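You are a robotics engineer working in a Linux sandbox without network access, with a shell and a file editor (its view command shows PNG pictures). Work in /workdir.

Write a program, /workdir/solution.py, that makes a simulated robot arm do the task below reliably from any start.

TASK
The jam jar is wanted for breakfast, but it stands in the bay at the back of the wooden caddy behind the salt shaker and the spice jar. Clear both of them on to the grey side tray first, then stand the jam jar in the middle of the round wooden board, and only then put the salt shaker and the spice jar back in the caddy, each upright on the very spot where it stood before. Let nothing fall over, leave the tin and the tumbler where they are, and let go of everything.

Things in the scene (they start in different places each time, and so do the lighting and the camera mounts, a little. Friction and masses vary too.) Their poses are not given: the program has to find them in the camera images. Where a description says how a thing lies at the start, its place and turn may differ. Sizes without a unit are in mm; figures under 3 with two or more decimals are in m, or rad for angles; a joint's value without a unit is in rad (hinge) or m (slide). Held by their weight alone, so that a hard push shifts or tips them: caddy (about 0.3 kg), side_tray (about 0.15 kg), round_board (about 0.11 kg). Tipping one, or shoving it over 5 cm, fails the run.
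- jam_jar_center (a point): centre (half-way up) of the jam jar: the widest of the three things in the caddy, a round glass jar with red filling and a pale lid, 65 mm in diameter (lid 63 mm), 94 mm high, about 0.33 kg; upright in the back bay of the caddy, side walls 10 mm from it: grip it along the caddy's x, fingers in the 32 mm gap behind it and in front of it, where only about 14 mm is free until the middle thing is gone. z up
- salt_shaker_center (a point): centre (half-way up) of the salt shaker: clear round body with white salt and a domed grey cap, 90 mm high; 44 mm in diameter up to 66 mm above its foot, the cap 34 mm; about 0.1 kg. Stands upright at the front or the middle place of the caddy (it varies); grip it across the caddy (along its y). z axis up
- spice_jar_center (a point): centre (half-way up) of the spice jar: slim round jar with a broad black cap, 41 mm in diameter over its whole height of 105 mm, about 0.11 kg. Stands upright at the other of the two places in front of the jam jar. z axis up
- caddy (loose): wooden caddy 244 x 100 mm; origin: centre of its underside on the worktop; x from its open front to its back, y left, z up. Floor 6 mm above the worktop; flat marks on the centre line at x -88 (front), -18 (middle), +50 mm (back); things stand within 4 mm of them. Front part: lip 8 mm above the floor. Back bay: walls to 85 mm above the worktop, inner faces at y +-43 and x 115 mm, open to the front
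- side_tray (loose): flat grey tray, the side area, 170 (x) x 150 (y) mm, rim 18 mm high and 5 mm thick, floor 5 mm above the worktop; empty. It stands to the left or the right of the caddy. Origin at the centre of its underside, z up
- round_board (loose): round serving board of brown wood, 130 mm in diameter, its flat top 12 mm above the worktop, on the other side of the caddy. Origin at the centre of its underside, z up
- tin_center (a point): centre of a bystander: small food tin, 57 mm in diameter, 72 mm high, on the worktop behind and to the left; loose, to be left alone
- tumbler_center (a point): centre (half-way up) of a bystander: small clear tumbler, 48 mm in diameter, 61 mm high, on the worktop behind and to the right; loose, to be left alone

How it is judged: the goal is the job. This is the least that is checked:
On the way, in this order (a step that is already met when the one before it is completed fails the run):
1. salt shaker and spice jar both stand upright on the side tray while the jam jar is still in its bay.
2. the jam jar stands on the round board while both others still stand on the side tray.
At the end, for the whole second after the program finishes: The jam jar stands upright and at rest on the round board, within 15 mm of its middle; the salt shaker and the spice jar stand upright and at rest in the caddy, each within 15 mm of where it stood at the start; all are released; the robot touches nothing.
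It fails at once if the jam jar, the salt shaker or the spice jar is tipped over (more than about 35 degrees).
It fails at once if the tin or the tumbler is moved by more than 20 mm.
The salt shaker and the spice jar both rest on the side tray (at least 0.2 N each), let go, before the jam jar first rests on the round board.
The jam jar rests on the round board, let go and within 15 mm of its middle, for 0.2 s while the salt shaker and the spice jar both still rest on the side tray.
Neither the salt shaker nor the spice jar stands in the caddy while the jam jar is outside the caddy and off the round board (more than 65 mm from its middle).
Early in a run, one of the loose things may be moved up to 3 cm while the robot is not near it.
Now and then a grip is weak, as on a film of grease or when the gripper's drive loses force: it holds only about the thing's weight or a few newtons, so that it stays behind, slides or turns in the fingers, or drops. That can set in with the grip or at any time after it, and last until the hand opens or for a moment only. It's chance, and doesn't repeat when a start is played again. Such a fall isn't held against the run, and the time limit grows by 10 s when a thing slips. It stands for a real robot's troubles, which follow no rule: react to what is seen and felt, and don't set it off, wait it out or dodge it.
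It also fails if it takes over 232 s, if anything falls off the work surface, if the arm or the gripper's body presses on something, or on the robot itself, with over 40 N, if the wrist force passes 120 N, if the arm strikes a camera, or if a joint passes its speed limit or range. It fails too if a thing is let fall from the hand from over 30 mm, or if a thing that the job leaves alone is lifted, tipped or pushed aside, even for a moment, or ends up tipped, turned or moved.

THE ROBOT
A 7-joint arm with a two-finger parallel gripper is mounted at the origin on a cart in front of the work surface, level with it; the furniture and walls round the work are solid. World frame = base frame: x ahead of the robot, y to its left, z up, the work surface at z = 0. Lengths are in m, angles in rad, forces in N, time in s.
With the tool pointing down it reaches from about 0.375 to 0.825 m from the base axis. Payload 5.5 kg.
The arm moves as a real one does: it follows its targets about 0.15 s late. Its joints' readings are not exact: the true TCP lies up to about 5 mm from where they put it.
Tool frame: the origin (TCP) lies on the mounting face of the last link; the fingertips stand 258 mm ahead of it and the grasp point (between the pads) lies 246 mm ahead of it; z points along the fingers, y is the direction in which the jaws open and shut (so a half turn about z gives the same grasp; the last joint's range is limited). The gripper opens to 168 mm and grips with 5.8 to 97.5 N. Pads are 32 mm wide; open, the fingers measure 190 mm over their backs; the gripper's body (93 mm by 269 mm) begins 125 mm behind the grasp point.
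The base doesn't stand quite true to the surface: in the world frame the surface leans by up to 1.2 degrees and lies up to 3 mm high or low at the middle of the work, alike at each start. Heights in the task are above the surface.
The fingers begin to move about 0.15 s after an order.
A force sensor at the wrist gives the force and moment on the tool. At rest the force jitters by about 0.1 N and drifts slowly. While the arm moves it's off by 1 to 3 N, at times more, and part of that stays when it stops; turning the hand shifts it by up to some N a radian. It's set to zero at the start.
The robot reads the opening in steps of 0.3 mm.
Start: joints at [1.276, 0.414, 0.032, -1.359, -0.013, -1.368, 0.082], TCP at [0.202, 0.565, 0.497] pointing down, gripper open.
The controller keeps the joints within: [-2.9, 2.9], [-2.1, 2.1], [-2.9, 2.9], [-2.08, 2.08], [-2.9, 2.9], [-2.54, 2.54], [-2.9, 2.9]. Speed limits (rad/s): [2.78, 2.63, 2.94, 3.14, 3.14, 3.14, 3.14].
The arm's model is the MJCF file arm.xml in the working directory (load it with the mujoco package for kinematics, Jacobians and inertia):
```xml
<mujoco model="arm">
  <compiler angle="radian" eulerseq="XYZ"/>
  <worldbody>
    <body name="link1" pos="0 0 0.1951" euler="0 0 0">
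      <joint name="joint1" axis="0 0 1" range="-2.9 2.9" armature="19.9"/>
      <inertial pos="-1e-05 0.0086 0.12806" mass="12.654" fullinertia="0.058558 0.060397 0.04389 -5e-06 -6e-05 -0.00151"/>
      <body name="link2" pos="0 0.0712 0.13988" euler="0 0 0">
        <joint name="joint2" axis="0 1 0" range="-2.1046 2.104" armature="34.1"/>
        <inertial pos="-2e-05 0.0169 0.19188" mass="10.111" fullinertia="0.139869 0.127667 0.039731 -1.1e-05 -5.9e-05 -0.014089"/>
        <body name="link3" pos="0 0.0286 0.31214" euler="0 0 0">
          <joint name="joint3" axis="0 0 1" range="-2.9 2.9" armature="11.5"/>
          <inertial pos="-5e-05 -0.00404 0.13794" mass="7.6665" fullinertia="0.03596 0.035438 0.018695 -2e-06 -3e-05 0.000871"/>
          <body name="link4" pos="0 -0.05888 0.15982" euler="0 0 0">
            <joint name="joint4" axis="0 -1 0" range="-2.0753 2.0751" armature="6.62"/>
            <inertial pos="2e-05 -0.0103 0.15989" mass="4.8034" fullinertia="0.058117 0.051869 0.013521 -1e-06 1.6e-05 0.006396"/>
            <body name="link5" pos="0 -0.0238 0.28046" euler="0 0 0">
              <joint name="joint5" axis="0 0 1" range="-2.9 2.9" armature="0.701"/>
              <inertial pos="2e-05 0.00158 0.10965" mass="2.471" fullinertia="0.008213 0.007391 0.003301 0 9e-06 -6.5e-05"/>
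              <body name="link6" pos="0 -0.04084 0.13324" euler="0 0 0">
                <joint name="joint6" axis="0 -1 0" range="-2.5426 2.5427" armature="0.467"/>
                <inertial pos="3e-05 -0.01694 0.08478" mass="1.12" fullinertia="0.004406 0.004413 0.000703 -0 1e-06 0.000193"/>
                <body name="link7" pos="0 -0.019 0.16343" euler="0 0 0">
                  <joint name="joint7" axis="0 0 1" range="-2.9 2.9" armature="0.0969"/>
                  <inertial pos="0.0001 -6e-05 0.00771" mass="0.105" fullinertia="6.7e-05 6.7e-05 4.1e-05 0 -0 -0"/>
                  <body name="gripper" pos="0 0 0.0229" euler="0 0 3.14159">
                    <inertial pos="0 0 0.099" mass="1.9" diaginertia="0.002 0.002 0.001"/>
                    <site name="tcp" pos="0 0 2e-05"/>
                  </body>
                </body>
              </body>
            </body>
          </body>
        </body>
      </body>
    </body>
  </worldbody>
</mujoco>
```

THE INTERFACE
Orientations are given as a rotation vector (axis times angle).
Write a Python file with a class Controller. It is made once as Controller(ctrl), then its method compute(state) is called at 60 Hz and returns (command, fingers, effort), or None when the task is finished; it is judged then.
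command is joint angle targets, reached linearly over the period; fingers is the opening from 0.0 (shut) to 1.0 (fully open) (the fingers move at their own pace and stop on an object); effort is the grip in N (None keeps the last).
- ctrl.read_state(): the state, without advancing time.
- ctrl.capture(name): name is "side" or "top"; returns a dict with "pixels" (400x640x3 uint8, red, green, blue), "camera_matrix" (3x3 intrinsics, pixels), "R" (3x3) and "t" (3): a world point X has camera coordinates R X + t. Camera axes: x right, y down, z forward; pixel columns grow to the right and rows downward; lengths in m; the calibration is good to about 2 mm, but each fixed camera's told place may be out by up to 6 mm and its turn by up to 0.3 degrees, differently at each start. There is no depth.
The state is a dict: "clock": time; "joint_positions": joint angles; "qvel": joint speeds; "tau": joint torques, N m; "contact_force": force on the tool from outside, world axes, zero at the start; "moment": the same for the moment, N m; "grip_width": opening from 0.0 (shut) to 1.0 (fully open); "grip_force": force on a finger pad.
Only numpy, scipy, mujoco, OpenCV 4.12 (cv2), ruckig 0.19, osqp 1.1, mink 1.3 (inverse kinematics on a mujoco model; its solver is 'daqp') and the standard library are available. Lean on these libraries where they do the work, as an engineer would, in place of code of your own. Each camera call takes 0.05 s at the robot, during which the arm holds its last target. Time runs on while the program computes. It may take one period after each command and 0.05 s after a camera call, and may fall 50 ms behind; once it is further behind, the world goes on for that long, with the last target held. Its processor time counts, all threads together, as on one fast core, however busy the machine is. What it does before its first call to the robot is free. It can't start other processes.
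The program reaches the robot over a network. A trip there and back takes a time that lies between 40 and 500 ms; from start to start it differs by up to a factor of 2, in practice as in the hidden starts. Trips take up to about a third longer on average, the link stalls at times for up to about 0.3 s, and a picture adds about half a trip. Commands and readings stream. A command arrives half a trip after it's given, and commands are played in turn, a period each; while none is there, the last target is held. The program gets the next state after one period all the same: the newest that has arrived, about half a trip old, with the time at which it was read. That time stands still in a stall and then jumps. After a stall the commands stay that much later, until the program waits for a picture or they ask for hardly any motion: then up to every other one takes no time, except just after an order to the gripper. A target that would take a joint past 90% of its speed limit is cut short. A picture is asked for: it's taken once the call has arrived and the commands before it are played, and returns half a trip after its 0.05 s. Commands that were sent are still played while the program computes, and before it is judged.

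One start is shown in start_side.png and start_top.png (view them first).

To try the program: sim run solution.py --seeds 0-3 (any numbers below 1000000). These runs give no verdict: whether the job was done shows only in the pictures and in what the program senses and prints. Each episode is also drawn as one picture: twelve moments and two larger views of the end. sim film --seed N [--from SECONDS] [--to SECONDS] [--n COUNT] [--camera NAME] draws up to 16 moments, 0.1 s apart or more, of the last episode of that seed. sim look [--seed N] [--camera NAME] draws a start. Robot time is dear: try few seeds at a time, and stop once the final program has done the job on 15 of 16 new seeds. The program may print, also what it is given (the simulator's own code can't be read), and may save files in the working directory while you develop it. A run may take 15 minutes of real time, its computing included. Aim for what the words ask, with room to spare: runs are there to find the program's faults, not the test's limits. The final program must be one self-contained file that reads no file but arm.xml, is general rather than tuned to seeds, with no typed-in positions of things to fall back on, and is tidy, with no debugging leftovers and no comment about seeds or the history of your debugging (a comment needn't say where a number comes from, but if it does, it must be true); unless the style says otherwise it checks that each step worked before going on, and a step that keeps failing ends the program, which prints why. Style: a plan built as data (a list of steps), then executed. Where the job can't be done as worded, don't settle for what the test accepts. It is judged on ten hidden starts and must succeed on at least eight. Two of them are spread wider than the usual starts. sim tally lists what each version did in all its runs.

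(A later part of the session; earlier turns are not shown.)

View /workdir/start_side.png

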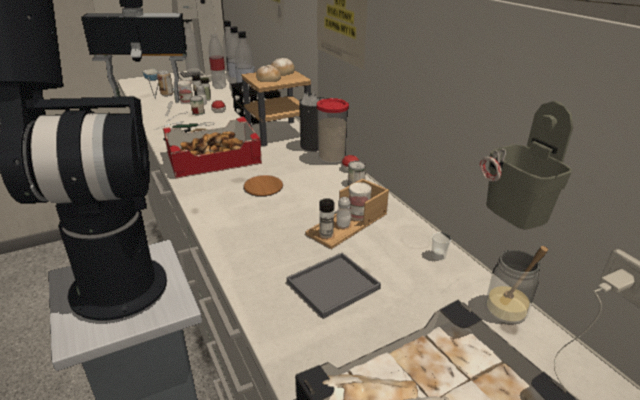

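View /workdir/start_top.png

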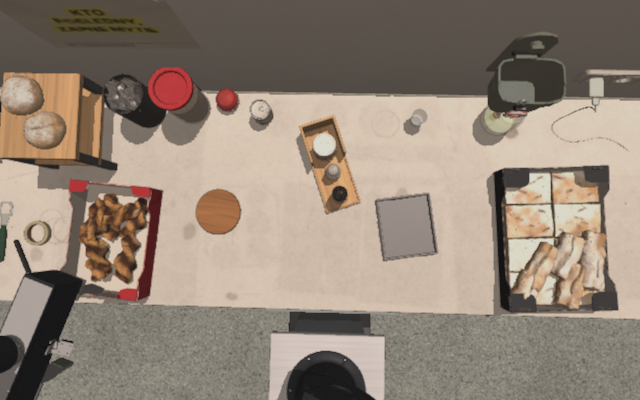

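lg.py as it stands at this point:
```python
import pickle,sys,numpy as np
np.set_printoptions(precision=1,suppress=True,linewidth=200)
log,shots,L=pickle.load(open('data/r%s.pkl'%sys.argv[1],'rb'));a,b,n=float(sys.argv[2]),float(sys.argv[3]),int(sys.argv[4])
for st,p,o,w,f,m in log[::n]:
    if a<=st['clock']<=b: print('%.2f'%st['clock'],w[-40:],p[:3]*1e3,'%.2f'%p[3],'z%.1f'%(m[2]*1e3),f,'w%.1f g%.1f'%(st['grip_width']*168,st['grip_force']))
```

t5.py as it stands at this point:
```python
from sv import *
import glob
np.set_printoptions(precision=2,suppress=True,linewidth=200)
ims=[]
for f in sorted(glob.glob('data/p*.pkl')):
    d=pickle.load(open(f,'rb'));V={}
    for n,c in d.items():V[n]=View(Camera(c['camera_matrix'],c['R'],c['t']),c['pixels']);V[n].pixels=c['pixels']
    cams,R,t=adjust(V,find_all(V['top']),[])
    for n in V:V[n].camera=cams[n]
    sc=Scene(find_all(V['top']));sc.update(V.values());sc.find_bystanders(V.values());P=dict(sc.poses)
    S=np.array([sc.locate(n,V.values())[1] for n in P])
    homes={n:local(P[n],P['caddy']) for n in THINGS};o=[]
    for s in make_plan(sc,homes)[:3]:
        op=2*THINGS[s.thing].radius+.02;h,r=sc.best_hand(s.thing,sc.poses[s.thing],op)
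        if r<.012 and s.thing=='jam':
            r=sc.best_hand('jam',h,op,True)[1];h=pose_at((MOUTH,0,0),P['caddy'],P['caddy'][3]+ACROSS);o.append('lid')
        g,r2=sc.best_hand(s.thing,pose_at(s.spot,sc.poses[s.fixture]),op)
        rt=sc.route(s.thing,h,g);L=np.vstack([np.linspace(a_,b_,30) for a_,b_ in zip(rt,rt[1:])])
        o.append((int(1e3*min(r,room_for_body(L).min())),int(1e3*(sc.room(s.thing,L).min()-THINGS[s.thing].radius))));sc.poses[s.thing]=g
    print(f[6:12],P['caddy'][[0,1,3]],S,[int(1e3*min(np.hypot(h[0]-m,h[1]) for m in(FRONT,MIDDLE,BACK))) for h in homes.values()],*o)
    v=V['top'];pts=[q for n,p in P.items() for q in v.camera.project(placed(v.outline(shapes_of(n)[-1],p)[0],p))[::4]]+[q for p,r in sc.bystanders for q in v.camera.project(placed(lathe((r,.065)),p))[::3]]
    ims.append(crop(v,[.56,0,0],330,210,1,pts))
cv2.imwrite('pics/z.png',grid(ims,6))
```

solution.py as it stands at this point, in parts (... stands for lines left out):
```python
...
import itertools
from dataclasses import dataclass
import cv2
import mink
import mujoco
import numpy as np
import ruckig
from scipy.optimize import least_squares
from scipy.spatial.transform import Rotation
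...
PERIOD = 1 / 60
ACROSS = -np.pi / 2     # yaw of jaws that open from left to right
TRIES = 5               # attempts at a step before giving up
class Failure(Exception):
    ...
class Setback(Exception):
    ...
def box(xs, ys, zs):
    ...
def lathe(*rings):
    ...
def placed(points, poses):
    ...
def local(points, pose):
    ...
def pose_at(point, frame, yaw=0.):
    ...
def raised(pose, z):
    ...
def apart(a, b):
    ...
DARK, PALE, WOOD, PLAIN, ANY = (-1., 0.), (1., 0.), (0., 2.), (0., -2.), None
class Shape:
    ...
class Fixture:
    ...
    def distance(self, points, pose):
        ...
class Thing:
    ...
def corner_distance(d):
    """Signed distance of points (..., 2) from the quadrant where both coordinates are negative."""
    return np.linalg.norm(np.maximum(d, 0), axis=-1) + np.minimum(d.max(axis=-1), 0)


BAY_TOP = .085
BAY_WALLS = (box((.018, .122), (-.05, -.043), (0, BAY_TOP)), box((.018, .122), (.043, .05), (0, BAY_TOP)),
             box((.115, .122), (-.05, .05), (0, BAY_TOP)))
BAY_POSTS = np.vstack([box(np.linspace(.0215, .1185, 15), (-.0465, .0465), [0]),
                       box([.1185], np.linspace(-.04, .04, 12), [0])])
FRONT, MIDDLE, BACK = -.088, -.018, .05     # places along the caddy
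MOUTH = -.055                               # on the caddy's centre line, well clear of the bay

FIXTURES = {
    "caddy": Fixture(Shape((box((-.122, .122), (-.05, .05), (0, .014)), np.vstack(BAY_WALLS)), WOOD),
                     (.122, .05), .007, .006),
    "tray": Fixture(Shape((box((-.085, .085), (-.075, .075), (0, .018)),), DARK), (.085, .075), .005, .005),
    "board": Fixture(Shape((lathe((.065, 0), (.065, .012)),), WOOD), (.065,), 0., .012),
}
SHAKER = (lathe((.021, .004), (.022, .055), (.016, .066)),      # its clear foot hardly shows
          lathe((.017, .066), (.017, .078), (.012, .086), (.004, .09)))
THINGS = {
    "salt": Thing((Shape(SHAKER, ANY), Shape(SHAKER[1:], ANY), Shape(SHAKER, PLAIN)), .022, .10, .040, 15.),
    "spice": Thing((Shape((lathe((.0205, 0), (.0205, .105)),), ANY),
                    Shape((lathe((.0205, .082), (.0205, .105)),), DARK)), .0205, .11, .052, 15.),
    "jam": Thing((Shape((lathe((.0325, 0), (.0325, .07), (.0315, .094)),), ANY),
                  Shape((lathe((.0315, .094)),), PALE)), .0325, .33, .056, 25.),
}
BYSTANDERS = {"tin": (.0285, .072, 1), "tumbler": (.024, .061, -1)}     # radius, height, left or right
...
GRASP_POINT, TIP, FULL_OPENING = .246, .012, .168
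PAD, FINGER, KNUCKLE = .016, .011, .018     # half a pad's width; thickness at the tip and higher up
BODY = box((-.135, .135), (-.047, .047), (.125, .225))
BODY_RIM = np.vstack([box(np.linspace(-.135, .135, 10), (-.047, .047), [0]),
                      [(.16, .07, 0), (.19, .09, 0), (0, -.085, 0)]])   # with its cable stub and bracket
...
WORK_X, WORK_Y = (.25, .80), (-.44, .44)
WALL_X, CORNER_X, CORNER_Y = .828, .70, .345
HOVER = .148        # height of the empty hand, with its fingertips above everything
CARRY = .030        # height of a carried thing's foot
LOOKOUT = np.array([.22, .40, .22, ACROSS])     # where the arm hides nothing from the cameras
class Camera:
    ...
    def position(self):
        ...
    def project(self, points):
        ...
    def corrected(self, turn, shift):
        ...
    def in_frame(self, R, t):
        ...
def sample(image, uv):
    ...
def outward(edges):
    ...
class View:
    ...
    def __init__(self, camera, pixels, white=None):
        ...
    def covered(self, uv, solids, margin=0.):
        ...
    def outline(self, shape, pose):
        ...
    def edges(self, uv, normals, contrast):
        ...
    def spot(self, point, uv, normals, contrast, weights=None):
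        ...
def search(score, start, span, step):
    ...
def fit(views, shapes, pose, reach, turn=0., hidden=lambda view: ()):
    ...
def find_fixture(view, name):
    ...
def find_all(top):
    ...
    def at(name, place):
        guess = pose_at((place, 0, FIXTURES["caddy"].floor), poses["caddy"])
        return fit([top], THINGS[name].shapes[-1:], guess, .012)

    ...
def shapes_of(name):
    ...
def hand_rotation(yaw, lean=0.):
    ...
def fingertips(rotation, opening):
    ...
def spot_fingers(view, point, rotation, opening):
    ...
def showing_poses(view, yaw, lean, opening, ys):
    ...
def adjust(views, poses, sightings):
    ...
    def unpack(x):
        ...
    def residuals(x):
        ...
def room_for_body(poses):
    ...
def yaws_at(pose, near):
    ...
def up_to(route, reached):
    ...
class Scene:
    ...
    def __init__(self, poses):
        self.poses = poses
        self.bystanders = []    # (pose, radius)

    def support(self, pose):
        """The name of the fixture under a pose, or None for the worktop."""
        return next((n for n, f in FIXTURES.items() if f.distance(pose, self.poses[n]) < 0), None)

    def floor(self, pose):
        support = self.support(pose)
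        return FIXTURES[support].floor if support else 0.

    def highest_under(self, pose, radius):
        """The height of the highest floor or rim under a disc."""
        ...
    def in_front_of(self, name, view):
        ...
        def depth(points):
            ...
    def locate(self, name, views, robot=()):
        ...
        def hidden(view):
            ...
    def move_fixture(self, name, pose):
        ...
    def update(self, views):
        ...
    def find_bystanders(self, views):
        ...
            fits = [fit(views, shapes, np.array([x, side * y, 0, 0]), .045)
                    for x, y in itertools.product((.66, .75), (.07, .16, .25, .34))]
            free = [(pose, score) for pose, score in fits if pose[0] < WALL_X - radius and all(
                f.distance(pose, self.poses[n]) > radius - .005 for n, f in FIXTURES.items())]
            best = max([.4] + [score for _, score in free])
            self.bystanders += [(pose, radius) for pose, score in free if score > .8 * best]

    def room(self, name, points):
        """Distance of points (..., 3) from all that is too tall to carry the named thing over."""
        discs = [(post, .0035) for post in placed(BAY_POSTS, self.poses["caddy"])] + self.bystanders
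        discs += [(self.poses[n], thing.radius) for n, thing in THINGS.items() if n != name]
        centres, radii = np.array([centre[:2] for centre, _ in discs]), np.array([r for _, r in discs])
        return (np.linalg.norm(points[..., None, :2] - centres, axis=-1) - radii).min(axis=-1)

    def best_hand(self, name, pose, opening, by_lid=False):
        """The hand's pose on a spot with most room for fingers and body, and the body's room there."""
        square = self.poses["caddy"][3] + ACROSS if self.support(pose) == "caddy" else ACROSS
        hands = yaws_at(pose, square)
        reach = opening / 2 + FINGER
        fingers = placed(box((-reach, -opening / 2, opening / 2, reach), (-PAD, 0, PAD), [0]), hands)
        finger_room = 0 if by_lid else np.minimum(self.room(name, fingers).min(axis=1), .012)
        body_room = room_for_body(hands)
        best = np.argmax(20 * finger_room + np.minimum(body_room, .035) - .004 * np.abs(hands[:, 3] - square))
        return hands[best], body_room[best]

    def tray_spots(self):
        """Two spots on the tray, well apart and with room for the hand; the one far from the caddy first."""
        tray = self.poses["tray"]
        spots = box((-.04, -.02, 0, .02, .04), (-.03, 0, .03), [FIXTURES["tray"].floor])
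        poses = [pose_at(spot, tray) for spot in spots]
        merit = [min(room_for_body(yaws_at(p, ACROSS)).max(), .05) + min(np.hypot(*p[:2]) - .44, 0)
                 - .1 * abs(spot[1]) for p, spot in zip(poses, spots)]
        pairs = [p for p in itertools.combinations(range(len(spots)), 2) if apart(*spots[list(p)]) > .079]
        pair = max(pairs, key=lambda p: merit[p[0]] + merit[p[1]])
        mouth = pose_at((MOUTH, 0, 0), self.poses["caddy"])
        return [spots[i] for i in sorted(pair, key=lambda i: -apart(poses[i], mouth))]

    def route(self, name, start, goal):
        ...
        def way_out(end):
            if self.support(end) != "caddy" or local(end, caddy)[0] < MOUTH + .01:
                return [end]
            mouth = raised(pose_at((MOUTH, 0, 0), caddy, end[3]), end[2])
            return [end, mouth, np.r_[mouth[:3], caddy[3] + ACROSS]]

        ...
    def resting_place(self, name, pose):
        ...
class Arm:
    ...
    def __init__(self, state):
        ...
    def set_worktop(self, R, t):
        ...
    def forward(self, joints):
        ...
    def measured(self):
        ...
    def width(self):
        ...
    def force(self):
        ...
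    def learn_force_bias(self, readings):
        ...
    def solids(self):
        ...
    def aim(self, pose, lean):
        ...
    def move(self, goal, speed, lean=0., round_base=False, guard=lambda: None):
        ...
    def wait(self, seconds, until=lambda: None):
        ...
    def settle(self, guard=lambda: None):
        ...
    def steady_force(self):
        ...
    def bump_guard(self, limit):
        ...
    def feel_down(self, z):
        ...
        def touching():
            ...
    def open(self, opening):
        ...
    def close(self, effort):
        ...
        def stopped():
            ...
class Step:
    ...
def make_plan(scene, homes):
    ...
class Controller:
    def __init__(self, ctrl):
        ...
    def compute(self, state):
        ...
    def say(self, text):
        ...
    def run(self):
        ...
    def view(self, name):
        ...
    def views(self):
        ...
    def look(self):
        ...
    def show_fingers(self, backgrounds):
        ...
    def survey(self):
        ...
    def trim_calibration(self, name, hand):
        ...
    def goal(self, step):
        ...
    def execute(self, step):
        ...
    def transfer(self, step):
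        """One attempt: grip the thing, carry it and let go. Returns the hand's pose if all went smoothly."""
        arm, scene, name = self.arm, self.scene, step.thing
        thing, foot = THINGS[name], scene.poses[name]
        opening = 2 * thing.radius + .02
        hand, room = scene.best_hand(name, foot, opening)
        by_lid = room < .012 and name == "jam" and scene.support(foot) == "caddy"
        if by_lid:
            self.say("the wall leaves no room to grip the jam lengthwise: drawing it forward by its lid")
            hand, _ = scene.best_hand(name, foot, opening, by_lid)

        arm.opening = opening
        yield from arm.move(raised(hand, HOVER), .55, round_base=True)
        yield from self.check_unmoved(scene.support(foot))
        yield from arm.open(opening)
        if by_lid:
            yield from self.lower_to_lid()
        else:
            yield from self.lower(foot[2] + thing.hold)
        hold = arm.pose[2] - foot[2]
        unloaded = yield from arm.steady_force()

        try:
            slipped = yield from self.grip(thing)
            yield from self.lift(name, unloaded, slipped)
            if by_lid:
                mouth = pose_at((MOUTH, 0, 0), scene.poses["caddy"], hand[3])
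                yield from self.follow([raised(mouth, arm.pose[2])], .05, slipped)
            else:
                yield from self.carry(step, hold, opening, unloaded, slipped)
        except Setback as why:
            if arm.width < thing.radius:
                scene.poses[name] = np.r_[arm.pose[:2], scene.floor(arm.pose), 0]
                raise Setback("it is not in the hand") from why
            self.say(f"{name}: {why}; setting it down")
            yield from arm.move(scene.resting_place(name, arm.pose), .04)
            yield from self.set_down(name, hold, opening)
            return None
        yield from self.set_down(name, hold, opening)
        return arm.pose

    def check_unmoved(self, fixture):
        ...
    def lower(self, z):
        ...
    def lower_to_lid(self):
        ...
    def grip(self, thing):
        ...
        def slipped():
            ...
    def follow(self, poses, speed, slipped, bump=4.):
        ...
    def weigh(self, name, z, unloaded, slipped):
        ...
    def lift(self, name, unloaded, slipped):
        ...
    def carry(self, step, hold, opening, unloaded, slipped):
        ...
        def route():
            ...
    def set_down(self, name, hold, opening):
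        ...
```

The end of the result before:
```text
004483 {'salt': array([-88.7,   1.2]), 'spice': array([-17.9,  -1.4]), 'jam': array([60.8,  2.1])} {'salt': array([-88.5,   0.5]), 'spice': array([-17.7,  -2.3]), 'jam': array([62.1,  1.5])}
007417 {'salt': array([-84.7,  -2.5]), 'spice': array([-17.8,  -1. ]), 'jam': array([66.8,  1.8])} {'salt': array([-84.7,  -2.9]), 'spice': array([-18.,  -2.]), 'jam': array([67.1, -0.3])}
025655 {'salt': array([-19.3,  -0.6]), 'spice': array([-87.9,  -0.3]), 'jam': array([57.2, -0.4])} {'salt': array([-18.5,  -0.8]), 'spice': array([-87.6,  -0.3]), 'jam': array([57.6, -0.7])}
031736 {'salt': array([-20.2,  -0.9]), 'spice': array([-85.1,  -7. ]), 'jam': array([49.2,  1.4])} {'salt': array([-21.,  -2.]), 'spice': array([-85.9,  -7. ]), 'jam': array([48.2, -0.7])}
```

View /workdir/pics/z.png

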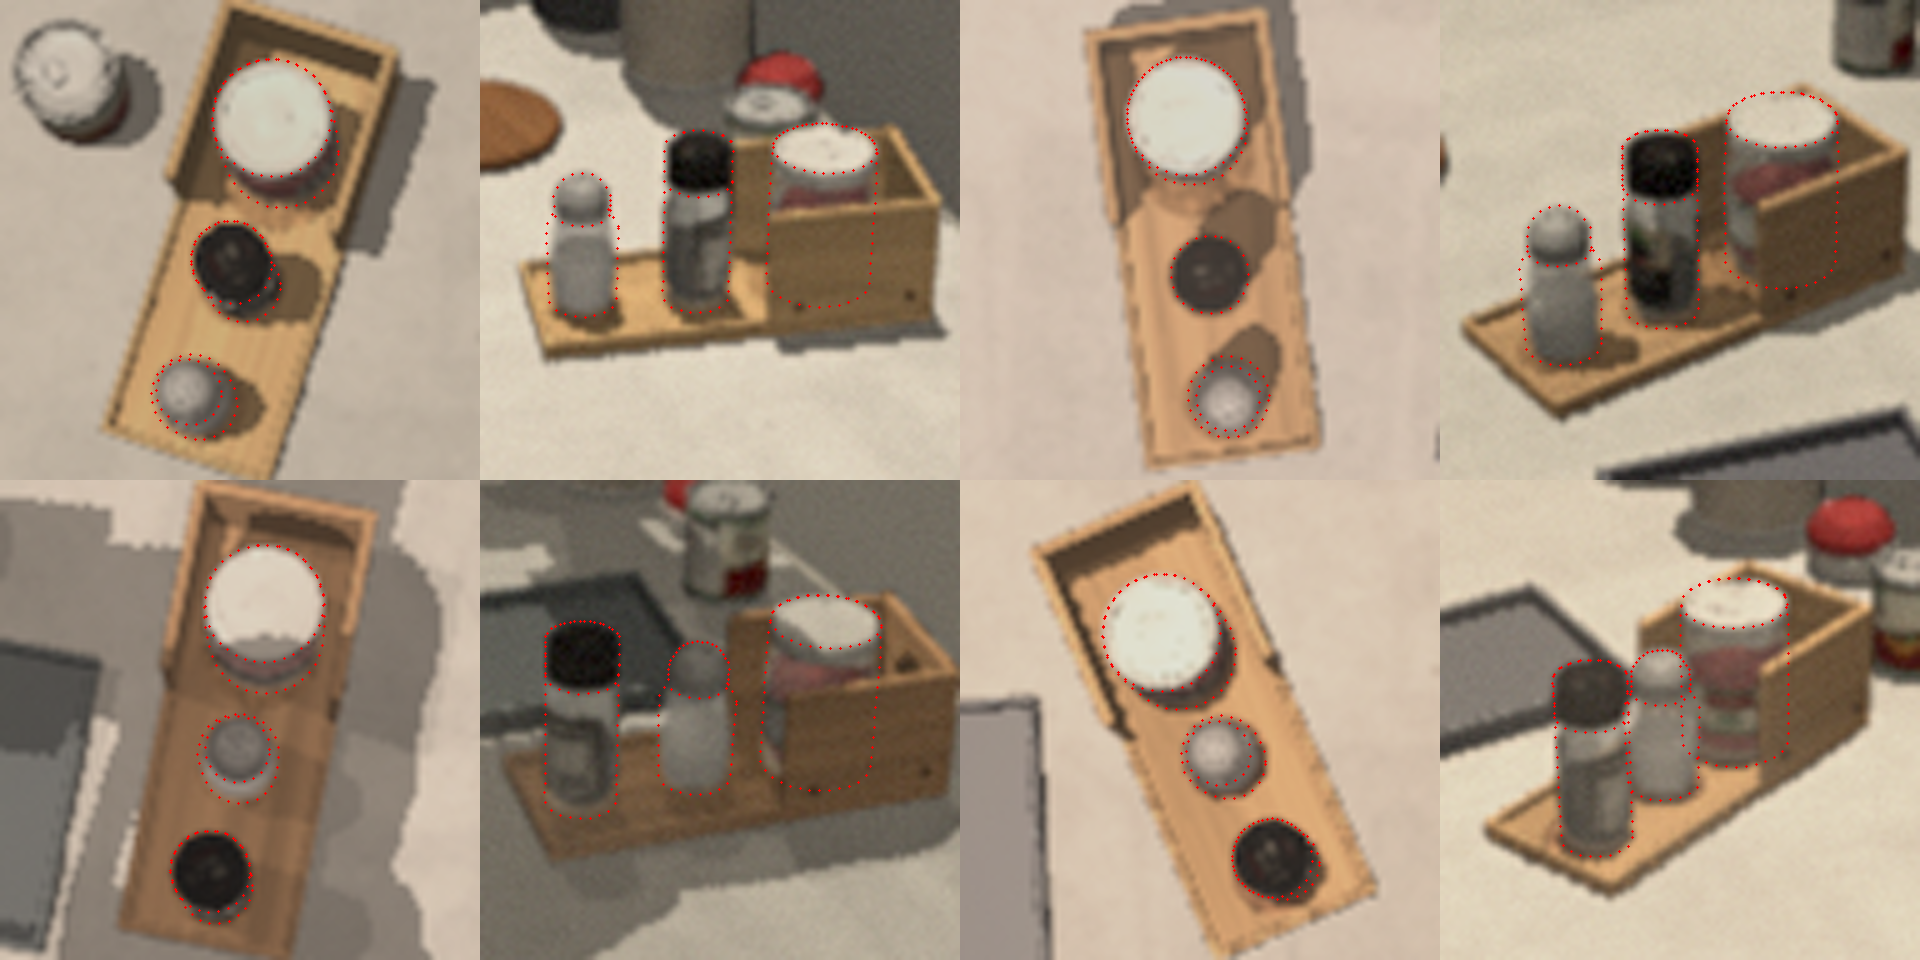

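```bash
cd /workdir; python - <<'E'
s=open('solution.py').read()
def rep(a,b):
    global s
    assert s.count(a)==1,a
    s=s.replace(a,b)
i=s.index("BAY_POSTS = ");j=s.index("FRONT, MIDDLE, BACK")
s=s[:i]+s[j:]
i=s.index("    def room(self");j=s.index("    def tray_spots")
s=s[:i]+'''    def room(self, name, points):
        """Distance of points (..., 3 or more) from all that is too tall to carry the named thing over."""
        discs = self.bystanders + [(self.poses[n], thing.radius) for n, thing in THINGS.items() if n != name]
        distances = [np.linalg.norm(points[..., :2] - centre[:2], axis=-1) - radius for centre, radius in discs]
        in_caddy = local(points, self.poses["caddy"])
        distances += [corner_distance((np.abs(in_caddy - wall.mean(axis=0)) - np.ptp(wall, axis=0) / 2)[..., :2])
                      for wall in BAY_WALLS]
        return np.min(distances, axis=0)

    def best_hand(self, name, pose, opening, by_lid=False):
        """The hand's pose on a spot that leaves most room for fingers and body, and whether that is enough."""
        square = self.poses["caddy"][3] + ACROSS if self.support(pose) == "caddy" else ACROSS
        hands = yaws_at(pose, square)
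        across = opening / 2 + np.linspace(0, FINGER, 5)
        fingers = placed(box(np.r_[-across, across], np.linspace(-PAD, PAD, 5), [0]), hands)
        finger_room = np.full(len(hands), np.inf) if by_lid else self.room(name, fingers).min(axis=1)
        body_room = room_for_body(hands)
        best = np.argmax(20 * np.minimum(finger_room, .012) + np.minimum(body_room, .035)
                         - .004 * np.abs(hands[:, 3] - square))
        return hands[best], finger_room[best] > .006 and body_room[best] > .012

'''+s[j:]
rep('''        hand, room = scene.best_hand(name, foot, opening)
        by_lid = room < .012 and name == "jam" and scene.support(foot) == "caddy"
''','''        hand, fits = scene.best_hand(name, foot, opening)
        by_lid = not fits and name == "jam" and scene.in_bay(foot)
''')
rep("the wall leaves no room to grip the jam lengthwise","there is no room to grip the jam lengthwise")
rep('''    def floor(self, pose):''','''    def in_bay(self, pose):
        """Whether a spot lies in the caddy behind its mouth."""
        return self.support(pose) == "caddy" and local(pose, self.poses["caddy"])[0] > MOUTH + .01

    def floor(self, pose):''')
rep('''            if self.support(end) != "caddy" or local(end, caddy)[0] < MOUTH + .01:''','''            if not self.in_bay(end):''')
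s=s.replace("in_bay","behind_mouth").replace('''        """Whether a spot lies in the caddy behind its mouth."""\n''','')
rep("guess, .012)","guess, .021)")
open('solution.py','w').write(s)
s=open('t5.py').read()
s=s.replace("if r<.012 and s.thing=='jam':","if not r and s.thing=='jam':").replace("r=sc.best_hand('jam',h,op,True)[1];","h,r=sc.best_hand('jam',h,op,True);o.append(int(1e3*room_for_body(h)));")
s=s.replace("int(1e3*min(r,room_for_body(L).min()))","int(r),int(r2),round(float(h[3]-P['caddy'][3]),2),int(1e3*room_for_body(L).min())").replace("P['caddy'][[0,1,3]],S,","")
open('t5.py','w').write(s)
E
python t5.py
```

```text
001748 [2, 1, 2] (1, 1, -1.57, 160, 28) (1, 1, -1.57, 122, 12) (1, 1, -3.14, 97, 7)
002047 [1, 1, 0] (1, 1, -1.57, 120, 27) (1, 1, -1.57, 76, 17) (1, 1, -3.14, 43, 10)
003011 [1, 2, 2] (1, 1, -1.57, 201, 26) (1, 1, -1.57, 158, 14) (1, 1, -3.14, 76, 7)
004041 [1, 3, 0] (1, 1, -1.57, 139, 26) (1, 1, -1.57, 98, 13) 50 lid (1, 1, -1.57, 52, 42)
004210 [1, 1, 1] (1, 1, -1.57, 228, 27) (1, 1, -1.57, 165, 14) (1, 1, -3.14, 115, 9)
004404 [0, 0, 0] (1, 1, -1.57, 157, 27) (1, 1, -1.57, 88, 15) (1, 1, -3.14, 13, 10)
004483 [0, 2, 12] (1, 1, -1.57, 108, 28) (1, 1, -1.57, 87, 26) 45 lid (1, 1, -1.57, 30, 49)
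005893 [1, 2, 2] (1, 1, -1.57, 84, 28) (1, 1, -1.57, 40, 16) (1, 1, -3.14, 27, 8)
006368 [2, 2, 2] (1, 1, -1.57, 34, 25) (1, 1, -1.57, 20, 13) 40 lid (1, 1, -1.57, 78, 44)
006844 [2, 1, 2] (1, 1, -1.57, 86, 24) (1, 1, -1.57, 89, 17) (1, 1, -3.14, 32, 8)
006932 [2, 1, 0] (1, 1, -1.57, 201, 26) (1, 1, -1.57, 150, 16) (1, 1, -3.14, 109, 10)
007417 [4, 2, 17] (1, 1, -1.57, 107, 24) (1, 1, -1.57, 170, 32) 136 lid (1, 1, -1.57, 224, 45)
007565 [2, 0, 0] (1, 1, -1.57, 98, 27) (1, 1, -1.57, 38, 15) (1, 1, -3.14, 31, 9)
008102 [3, 3, 3] (1, 1, -1.57, 45, 26) (1, 1, -1.57, 97, 16) (1, 1, -3.14, 27, 10)
009798 [3, 0, 1] (1, 1, -1.57, 53, 29) (1, 1, -1.48, 26, 12) (1, 1, -3.14, 14, 9)
010555 [1, 2, 2] (1, 1, -1.57, 108, 29) (1, 1, -1.57, 156, 13) (1, 1, -3.14, 45, 7)
011899 [4, 2, 1] (1, 1, -1.57, 159, 28) (1, 1, -1.57, 91, 16) 34 lid (1, 1, -1.57, 55, 51)
012193 [1, 2, 1] (1, 1, -1.57, 114, 26) (1, 1, -1.57, 59, 16) 39 lid (1, 1, -1.57, 106, 47)
012270 [1, 1, 2] (1, 1, -1.57, 128, 27) (1, 1, -1.57, 63, 14) 49 lid (1, 1, -1.57, 23, 51)
012592 [1, 1, 2] (1, 1, -1.57, 173, 26) (1, 1, -1.57, 125, 18) 76 lid (1, 1, -1.57, 59, 46)
013244 [1, 3, 1] (1, 1, -1.57, 41, 26) (1, 1, -1.57, 54, 15) (1, 1, -3.14, 31, 10)
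013313 [1, 2, 0] (1, 1, -1.57, 140, 25) (1, 1, -1.57, 87, 16) (1, 1, -3.14, 86, 10)
014344 [2, 2, 1] (1, 1, -1.57, 48, 28) (1, 1, -1.57, 67, 15) (1, 1, -3.14, 33, 10)
015004 [2, 1, 1] (1, 1, -1.57, 204, 26) (1, 1, -1.57, 134, 15) (1, 1, -3.14, 80, 8)
015075 [0, 2, 1] (1, 1, -1.57, 118, 24) (1, 1, -1.57, 187, 13) (1, 1, -3.14, 126, 9)
017372 [1, 4, 1] (1, 1, -1.57, 44, 26) (1, 1, -1.57, 40, 14) 36 lid (1, 1, -1.57, 58, 50)
021582 [2, 1, 0] (1, 1, -1.57, 194, 27) (1, 1, -1.57, 117, 13) (1, 1, -3.14, 130, 10)
021627 [3, 1, 0] (1, 1, -1.57, 123, 27) (1, 1, -1.57, 67, 13) (1, 1, -3.14, 23, 10)
021732 [2, 1, 4] (1, 1, -1.57, 190, 26) (1, 1, -1.57, 146, 16) (1, 1, -3.14, 119, 6)
022984 [0, 2, 2] (1, 1, -1.57, 178, 29) (1, 1, -1.57, 120, 13) (1, 1, -3.14, 117, 7)
023643 [2, 1, 2] (1, 1, -1.57, 126, 28) (1, 1, -1.57, 68, 13) 38 lid (1, 1, -1.57, 101, 43)
024568 [1, 1, 3] (1, 1, -1.57, 225, 25) (1, 1, -1.57, 172, 17) (1, 1, -3.14, 103, 7)
024670 [3, 0, 2] (1, 1, -1.57, 222, 24) (1, 1, -1.57, 162, 14) (1, 1, -3.14, 69, 8)
025655 [0, 0, 7] (1, 1, -1.57, 84, 26) (1, 1, -1.57, 41, 21) 59 lid (1, 1, -1.57, 88, 46)
029846 [2, 3, 1] (1, 1, -1.57, 98, 27) (1, 1, -1.57, 166, 17) (1, 1, -3.14, 51, 9)
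031736 [3, 7, 1] (1, 1, -1.57, 173, 22) (1, 1, -1.57, 107, 14) (1, 1, -3.05, 30, 9)
033851 [0, 2, 1] (1, 1, -1.57, 53, 26) (1, 1, -1.57, 131, 15) (1, 1, -3.14, 88, 9)
039550 [1, 2, 1] (1, 1, -1.57, 211, 26) (1, 1, -1.57, 144, 17) (1, 1, -3.14, 34, 9)
045543 [1, 1, 1] (1, 1, -1.57, 166, 27) (1, 1, -1.57, 86, 15) (1, 1, -3.14, 102, 9)
049421 [3, 0, 1] (1, 1, -1.57, 163, 26) (1, 1, -1.57, 104, 13) (1, 1, -3.14, 107, 9)
```

```bash
cd /workdir; python mkdev.py; for s in 139 111 100 106; do sim run dev.py --seeds $s > o$s.txt & done; wait; cat o139.txt o111.txt o100.txt o106.txt | grep -v -e 'stands on' -e '1 run'
```

```text
seed 139: ran (167.44 s, 3.17 s of it while the program computed)
  peaks (forces smoothed over 0.04 s; joint_speed as a share of its limit): {'wrist_N': 24.8, 'joint_speed': 0.48}
  printed:
       fingers [0.54 0.16 0.16] [ 1.42 -1.67] 0.32
       fingers [0.6  0.14 0.16] [ 3.17 -0.83] 0.3
       fingers [ 0.58 -0.08  0.16] [ 1.33 -1.5 ] 0.67
       fingers [ 0.62 -0.24  0.16] [ 2.17 -0.92] 0.69
       fingers [ 0.52 -0.3   0.16] [0.67 1.67] 0.72
       fingers [0.46 0.04 0.16] [1.   1.17] 0.77
       locate board 1 0 0.57 True [ -5. -24.   0.   0.]
       locate board 2 0 0.56 True [ -5. -24.   0.   0.]
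       felt True 0.1 mm
       seen-hand salt [ 0.3 -0.7] at [ 0.5  -0.2   0.05 -1.57]
       felt True -0.0 mm
       seen-hand spice [ 0.3 -2.7] at [ 0.42 -0.19  0.06 -1.57]
      69.6 s  there is no room to grip the jam lengthwise: drawing it forward by its lid
       felt False -5.0 mm
       felt True -0.1 mm
       seen-hand jam [ 1.3 -0.3] at [ 0.45  0.02  0.1  -1.41]
       locate board 2 7 0.5 False [6.  0.3 0.  0. ]
       felt True -0.3 mm
       seen-hand jam [0.7 3. ] at [ 0.38  0.24  0.07 -1.57]
       felt True -0.0 mm
       seen-hand spice [ 0. -1.] at [ 0.49  0.02  0.06 -1.41]
       felt True -0.2 mm
       seen-hand salt [-0.3 -0.7] at [ 0.42  0.01  0.05 -1.41]
     165.6 s  done
       worktop [0.43 0.01 0.  ] -4.9
        data/r007417.pkl [0.08, -1.41, -1.56, 0.03, -1.1, -1.0, 0.24, -2.17, 0.24, -2.19, -2.08, 0.3, -1.01, -0.81, 0.1, -1.36, -1.36]
seed 139 drawn, picture: /workdir/pics/film_83_139.png
seed 111: ran (155.27 s, 1.74 s of it while the program computed)
  peaks (forces smoothed over 0.04 s; joint_speed as a share of its limit): {'wrist_N': 15.28, 'joint_speed': 0.45}
  printed:
       fingers [0.52 0.18 0.16] [ 1.17 -1.17] 0.64
       fingers [ 0.62 -0.08  0.16] [ 2.58 -0.83] 0.4
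       fingers [ 0.56 -0.08  0.16] [ 1.75 -1.17] 0.31
       fingers [ 0.6  -0.16  0.16] [ 2.25 -0.25] 0.6
       fingers [ 0.52 -0.3   0.16] [ 4.08 -2.42] 0.61
       fingers [ 0.62 -0.02  0.16] [ 3.   -2.67] 0.57
       locate board 1 0 0.62 True [25.7 -7.3  0.   0. ]
       locate board 2 0 0.54 True [25.7 -7.   0.   0. ]
       felt True 0.5 mm
       seen-hand salt [ 0.4 -2.6] at [ 0.59  0.35  0.05 -1.57]
       felt True 0.9 mm
       seen-hand spice [ 0.7 -0.7] at [ 0.52  0.33  0.06 -1.57]
       felt True -0.4 mm
       locate jam 2 0 0.63 False [-4.7 -3.   0.   0. ]
       seen-hand jam [-4.3 -2.3] at [ 0.47 -0.23  0.07 -1.57]
       felt True -0.8 mm
       seen-hand spice [-0.7  0.3] at [ 0.53  0.03  0.06 -1.61]
       felt True -0.5 mm
       seen-hand salt [-0.7 -0.3] at [ 0.46  0.04  0.05 -1.61]
     153.4 s  done
       worktop [ 0.21 -0.18  0.  ] -1.8
        data/r033851.pkl [0.23, -0.65, -0.57, 0.15, -0.85, -0.64, 0.23, -2.63, -2.57, 0.19, -1.03, -0.94, 0.19, -0.61, -0.59]
seed 111 drawn, picture: /workdir/pics/film_84_111.png
seed 100: ran (160.36 s, 2.08 s of it while the program computed)
  peaks (forces smoothed over 0.04 s; joint_speed as a share of its limit): {'wrist_N': 17.35, 'joint_speed': 0.46}
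  printed:
       fingers [0.6  0.1  0.16] [3.33 0.33] 0.61
       fingers [0.46 0.06 0.16] [ 3.58 -0.17] 0.6
       fingers [ 0.54 -0.18  0.16] [3.33 0.58] 0.64
       fingers [ 0.44 -0.3   0.16] [0.08 1.83] 0.76
       fingers [0.46 0.08 0.16] [-0.17  1.  ] 0.76
       locate board 1 0 0.54 True [-19.   8.   0.   0.]
       locate board 2 0 0.52 True [-19.   8.   0.   0.]
       felt True -0.2 mm
       seen-hand spice [ 0.  -0.7] at [ 0.5   0.22  0.06 -1.57]
       felt True -0.4 mm
       locate salt 2 0 0.48 False [-3.3 -4.7  0.   0. ]
       seen-hand salt [-3.3 -4.7] at [ 0.57  0.24  0.04 -1.57]
      65.5 s  there is no room to grip the jam lengthwise: drawing it forward by its lid
       felt False -5.0 mm
       felt True 0.2 mm
       seen-hand jam [0.5 1.2] at [ 0.61  0.    0.1  -1.91]
       locate board 2 7 0.42 False [4.3 6.  0.  0. ]
       felt True 1.1 mm
       seen-hand jam [ 0.  -0.7] at [ 0.47 -0.29  0.07 -1.57]
       felt True 0.3 mm
       seen-hand salt [ 2. -1.] at [ 0.65 -0.02  0.05 -2.17]
       felt True 0.1 mm
       seen-hand spice [-1.  1.] at [ 0.59  0.02  0.06 -2.17]
     158.5 s  done
       worktop [ 0.53 -0.27  0.  ] -4.4
        data/r023643.pkl [0.24, -0.91, -0.9, 0.41, -0.64, -0.58, 0.24, -3.33, 0.26, -3.33, -3.31, 0.41, -0.51, -0.47, 0.32, -0.86, -0.95]
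seed 100 drawn, picture: /workdir/pics/film_85_100.png
seed 106: ran (156.62 s, 1.82 s of it while the program computed)
  peaks (forces smoothed over 0.04 s; joint_speed as a share of its limit): {'wrist_N': 17.73, 'joint_speed': 0.47}
  printed:
       fingers [0.44 0.2  0.16] [ 0.75 -0.17] 0.74
       fingers [0.44 0.08 0.16] [1.17 0.08] 0.75
       fingers [ 0.62 -0.14  0.16] [1.75 0.58] 0.65
       fingers [ 0.52 -0.3   0.16] [0.75 0.83] 0.47
       fingers [0.44 0.02 0.16] [0.42 1.  ] 0.57
       locate board 1 0 0.61 True [  5.7 -24.    0.    0. ]
       locate board 2 0 0.53 True [  6. -24.   0.   0.]
       felt True 1.3 mm
       seen-hand spice [ 0.7 -1.3] at [ 0.57  0.19  0.06 -1.57]
       felt True 1.3 mm
       seen-hand salt [-0.  -2.5] at [ 0.65  0.17  0.05 -1.57]
      63.3 s  there is no room to grip the jam lengthwise: drawing it forward by its lid
       felt False -5.0 mm
       felt True 4.4 mm
       seen-hand jam [ 0.7 -1.3] at [ 0.59  0.02  0.11 -1.74]
       felt True -2.1 mm
       seen-hand jam [-2. -1.] at [ 0.51 -0.26  0.07 -1.57]
       felt True -1.1 mm
       seen-hand salt [-0.3  0. ] at [ 0.62  0.01  0.04 -1.74]
       felt True -1.1 mm
       seen-hand spice [-0.9  1.3] at [ 0.56  0.02  0.06 -1.74]
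     154.8 s  done
       worktop [-0.05 -0.03  0.  ] -2.8
        data/r025655.pkl [0.04, -0.73, -0.79, 0.24, -1.31, -1.47, 0.31, -2.78, 0.34, -2.52, -2.54, 0.52, -1.1, -1.17, 0.36, -0.77, -0.81]
seed 106 drawn, picture: /workdir/pics/film_82_106.png
```

```bash
cd /workdir; python lg.py 025655 68.5 80 9; cat > t7.py <<'E'
import pickle,glob,numpy as np
for f in sorted(glob.glob('data/r*.pkl')):
    log=pickle.load(open(f,'rb'))[0]
    i=[k for k,e in enumerate(log) if 'lower_to_lid' in e[3]]
    if i:
        g=[e for e in log[i[-1]:i[-1]+800] if 'feel_down' in e[3]][1:]
        h=[e for e in log[i[-1]:i[-1]+800] if 'transfer/follow' in e[3]]
        print(f,'%.1f %.1f'%(h[0][0]['grip_width']*168,h[-1][0]['grip_width']*168),np.round([e[4][2] for e in g[::12]],1),set(round(e[0]['grip_width']*168,1) for e in g))
E
python t7.py
```

```text
68.62 ansfer/lower_to_lid/_feel/feel_down/move [699.6  -0.7 101. ] -1.74 z102.1 [-0.2 -0.1  0.3] w85.0 g0.0
68.78 lower_to_lid/_feel/feel_down/settle/wait [699.6  -0.7 101. ] -1.74 z101.7 [-0.3  0.2  0.2] w85.0 g0.0
68.92 transfer/_steady/steady_force/wait [699.6  -0.7 101. ] -1.74 z101.3 [-0.1  0.1  0.5] w85.0 g0.0
69.08 transfer/grip/close/wait [699.6  -0.7 101. ] -1.74 z101.0 [-0.1  0.1  0.3] w85.0 g0.0
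69.22 transfer/grip/close/wait [699.6  -0.7 101. ] -1.74 z100.9 [-0.1  0.1  0.3] w85.0 g0.0
69.38 transfer/grip/close/wait [699.6  -0.7 101. ] -1.74 z101.0 [-0.3  0.   0.4] w85.0 g0.0
69.53 transfer/grip/close/wait [699.6  -0.7 101. ] -1.74 z100.9 [-0.3  0.1  0.3] w72.9 g0.0
69.67 transfer/grip/close/wait [699.6  -0.7 101. ] -1.74 z101.0 [-0.2  0.   0.2] w62.8 g25.0
69.83 transfer/lift/follow/move [699.6  -0.7 101. ] -1.74 z101.0 [-0.1  0.1  0.3] w62.8 g25.0
69.97 transfer/lift/follow/move [699.6  -0.7 102.2] -1.74 z101.0 [-0.   0.2  0.4] w62.8 g25.0
70.12 transfer/lift/follow/move [699.6  -0.7 105.7] -1.74 z101.0 [-0.2  0.1  0.3] w62.8 g25.0
70.28 transfer/lift/follow/move [699.6  -0.7 109.1] -1.74 z101.0 [-0.2  0.2  0.3] w62.8 g25.0
70.42 transfer/lift/follow/move [699.6  -0.7 110. ] -1.74 z101.0 [-0.1  0.1  0.3] w62.8 g25.0
70.58 transfer/lift/weigh/follow/move [699.6  -0.7 109.9] -1.74 z101.4 [-0.4  0.1 -3.2] w62.8 g25.0
70.72 transfer/lift/weigh/follow/move [699.6  -0.7 108.2] -1.74 z106.0 [-0.1 -0.1 -2.5] w62.8 g25.0
70.88 transfer/lift/weigh/follow/move [699.6  -0.7 106.3] -1.74 z109.2 [-0.2  0.3 -2.3] w62.8 g25.0
71.03 transfer/lift/weigh/settle/wait [699.6  -0.7 106. ] -1.74 z109.6 [-0.2  0.1 -2.6] w62.8 g25.0
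71.17 transfer/lift/weigh/settle/wait [699.6  -0.7 106. ] -1.74 z109.6 [-0.1  0.1 -2.7] w62.8 g25.0
71.33 transfer/lift/weigh/settle/wait [699.6  -0.7 106. ] -1.74 z109.5 [-0.   0.1 -2.6] w62.8 g25.0
71.47 transfer/lift/weigh/settle/wait [699.6  -0.7 106. ] -1.74 z108.8 [ 0.1  0.2 -2.6] w62.8 g25.0
71.62 transfer/lift/weigh/settle/wait [699.6  -0.7 106. ] -1.74 z107.2 [-0.2 -0.2 -2.7] w62.8 g25.0
71.78 fer/lift/weigh/_steady/steady_force/wait [699.6  -0.7 106. ] -1.74 z106.3 [-0.1  0.1 -2.8] w62.8 g25.0
71.92 transfer/follow/move [699.6  -0.7 106. ] -1.74 z106.1 [-0.2  0.1 -2.7] w62.8 g25.0
72.08 transfer/follow/move [698.9  -0.6 106. ] -1.74 z106.1 [-0.1 -0.  -2.7] w62.8 g25.0
72.22 transfer/follow/move [695.6  -0.  106. ] -1.74 z106.0 [-0.3  0.2 -2.6] w62.8 g25.0
72.38 transfer/follow/move [689.7   1.  106. ] -1.74 z106.0 [-0.   0.  -2.5] w62.8 g25.0
72.53 transfer/follow/move [682.4   2.3 106. ] -1.74 z104.6 [ 0.1  0.2 -2.2] w62.8 g25.0
72.67 transfer/follow/move [675.    3.6 106. ] -1.74 z102.4 [-0.   0.3 -3.4] w62.8 g25.0
72.83 transfer/follow/move [667.6   5.  106. ] -1.74 z104.3 [-0.3  0.2 -2.7] w62.8 g25.0
72.97 transfer/follow/move [660.2   6.3 106. ] -1.74 z106.1 [-0.2  0.1 -2.6] w62.8 g25.0
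73.12 transfer/follow/move [652.9   7.6 106. ] -1.74 z106.3 [-0.3  0.2 -2.6] w62.8 g25.0
73.28 transfer/follow/move [645.5   8.9 106. ] -1.74 z106.1 [ 0.2  0.1 -1.9] w62.8 g25.0
73.42 transfer/follow/move [638.1  10.2 106. ] -1.74 z106.0 [ 0.   0.1 -2.5] w62.8 g25.0
73.58 transfer/follow/move [630.7  11.5 106. ] -1.74 z106.1 [ 0.1 -0.  -2.7] w62.8 g25.0
73.72 transfer/follow/move [623.3  12.8 106. ] -1.74 z106.1 [-0.4 -0.1 -2.7] w62.8 g25.0
73.88 transfer/follow/move [615.9  14.1 106. ] -1.74 z106.1 [-0.1  0.1 -2.7] w62.8 g25.0
74.03 transfer/follow/move [608.5  15.4 106. ] -1.74 z106.1 [-0.2  0.7 -3.1] w62.8 g25.0
74.17 transfer/follow/move [601.2  16.7 106. ] -1.74 z106.1 [-0.1 -0.1 -2.2] w62.8 g25.0
74.33 transfer/follow/move [594.5  17.9 106. ] -1.74 z106.1 [ 0.1  0.  -2.7] w62.8 g25.0
74.47 transfer/follow/move [590.3  18.6 106. ] -1.74 z106.1 [ 0.1 -0.2 -2.6] w62.8 g25.0
74.62 transfer/follow/move [588.9  18.9 106. ] -1.74 z106.0 [-0.5 -0.  -2.7] w62.8 g25.0
74.78 transfer/set_down/set_down/settle/wait [588.8  18.9 106. ] -1.74 z106.2 [-0.1 -0.2 -3. ] w62.8 g25.0
74.92 transfer/set_down/set_down/settle/wait [588.8  18.9 106. ] -1.74 z106.3 [-0.3  0.3 -2.6] w62.8 g25.0
75.08 transfer/set_down/set_down/move [588.8  18.9 106. ] -1.74 z106.1 [-0.1  0.2 -2.6] w62.8 g25.0
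75.22 transfer/set_down/set_down/move [588.8  18.9 105.4] -1.74 z106.0 [ 0.   0.2 -2.7] w62.8 g25.0
75.38 transfer/set_down/set_down/move [588.8  18.9 105. ] -1.74 z105.9 [-0.   0.1 -2.8] w62.8 g25.0
75.53 transfer/set_down/set_down/settle/wait [588.8  18.9 105. ] -1.74 z105.8 [-0.1  0.2 -2.7] w62.8 g25.0
75.67 transfer/set_down/set_down/settle/wait [588.8  18.9 105. ] -1.74 z105.6 [-0.2  0.1 -2.8] w62.8 g25.0
75.83 r/set_down/set_down/_feel/feel_down/move [588.8  18.9 104.9] -1.74 z105.4 [ 0.1  0.  -2.5] w62.8 g25.0
75.97 r/set_down/set_down/_feel/feel_down/move [588.8  18.9 104.5] -1.74 z105.4 [ 0.   0.1 -2.6] w62.8 g25.0
76.12 r/set_down/set_down/_feel/feel_down/move [588.8  18.9 104.1] -1.74 z105.4 [ 0.1 -0.  -2.6] w63.1 g12.5
76.28 r/set_down/set_down/_feel/feel_down/move [588.8  18.9 103.7] -1.74 z105.4 [-1.1 -4.4 -0.4] w62.8 g12.5
76.42 r/set_down/set_down/_feel/feel_down/move [588.8  18.9 103.8] -1.74 z105.3 [-0.4 -0.6  2. ] w62.8 g12.5
76.58 r/set_down/set_down/_feel/feel_down/move [588.8  18.9 104.7] -1.74 z105.1 [-0.1 -1.1  2.1] w62.8 g12.5
76.72 r/set_down/set_down/_feel/feel_down/move [588.8  18.9 105.4] -1.74 z104.9 [-0.1 -1.1  2.2] w62.8 g12.5
76.88 transfer/set_down/set_down/open/wait [588.8  18.9 105.4] -1.74 z104.5 [ 0.2 -0.4  2. ] w62.8 g12.5
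77.03 transfer/set_down/set_down/open/wait [588.8  18.9 105.4] -1.74 z104.3 [ 0.1 -0.   1.8] w62.8 g12.5
77.17 transfer/set_down/set_down/open/wait [588.8  18.9 105.4] -1.74 z104.4 [0.2 0.1 1.9] w62.8 g12.5
77.33 transfer/set_down/set_down/open/wait [588.8  18.9 105.4] -1.74 z104.4 [ 0.2 -0.   0.2] w71.8 g0.0
77.47 look/look/move [588.8  18.9 105.6] -1.74 z104.4 [-0.1 -0.1  0.4] w84.4 g0.0
77.62 look/look/move [588.8  18.9 110.4] -1.74 z104.3 [-0.   0.1  0.3] w85.0 g0.0
77.78 look/look/move [588.8  18.9 124.5] -1.74 z104.6 [ 0.  -0.1  0.2] w85.0 g0.0
77.92 look/look/move [588.8  18.9 139.9] -1.74 z105.0 [-0.1 -0.1  0.1] w85.0 g0.0
78.08 look/look/move [588.8  18.9 147.4] -1.74 z109.7 [-0.   0.2 -1.2] w85.0 g0.0
78.22 look/look/move [588.8  19.  148. ] -1.74 z124.6 [-0.1 -0.6 -0.5] w85.0 g0.0
78.38 look/look/move [586.3  28.5 149.1] -1.74 z140.6 [-0.1 -0.   1.4] w85.0 g0.0
78.53 look/look/move [574.   68.3 154. ] -1.73 z147.6 [0.2 0.4 0.1] w85.0 g0.0
78.67 look/look/move [544.7 137.1 162.9] -1.70 z148.0 [-0.2 -0.7 -0.1] w85.0 g0.0
78.83 look/look/move [497.7 213.2 173.9] -1.68 z149.8 [ 1.8 -2.4  0.4] w85.0 g0.0
78.97 look/look/move [440.2 278.7 185. ] -1.65 z154.4 [ 1.5 -4.   0.5] w85.0 g0.0
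79.12 look/look/move [375.  331.6 196.1] -1.63 z163.3 [-0.2 -0.8  0. ] w85.0 g0.0
79.28 look/look/move [306.1 370.4 206.9] -1.60 z174.7 [2.5 1.7 0.3] w85.0 g0.0
79.42 look/look/move [252.  391.3 215.2] -1.58 z186.2 [-0.7  0.5 -0.6] w85.0 g0.0
79.58 look/look/move [224.7 398.9 219.3] -1.57 z197.3 [ 1.6 -1.1  1.3] w85.0 g0.0
79.72 look/look/move [220. 400. 220.] -1.57 z208.2 [-0.6  2.9  0.4] w85.0 g0.0
data/r007417.pkl 62.8 62.8 [-2.3 -2.4 -2.3 -2.1 -2.1 -1.9 -2.1 -1.9 -2.  -2.2 -2.1  3.6 13.4 21.4] {62.8, 63.1}
data/r012122.pkl 62.8 62.8 [-3.8 -3.8 -3.9 -3.7 -3.7 -3.7 -3.8 -3.9  0.7  1.2  1.3] {62.8, 63.1}
data/r023643.pkl 62.8 62.8 [-3.7 -3.6 -3.3 -3.2 -3.4 -3.4 -3.3 -3.4 -3.3 -3.1  2.   6.9 14.2] {62.8, 63.1}
data/r025655.pkl 62.8 62.8 [-2.6 -2.5 -2.6  1.7  2.   2.2] {62.8, 63.1}
data/r027370.pkl 62.8 62.8 [-3.9 -4.1 -3.7  0.6  0.8  1.2] {62.6, 62.8, 63.1}
```

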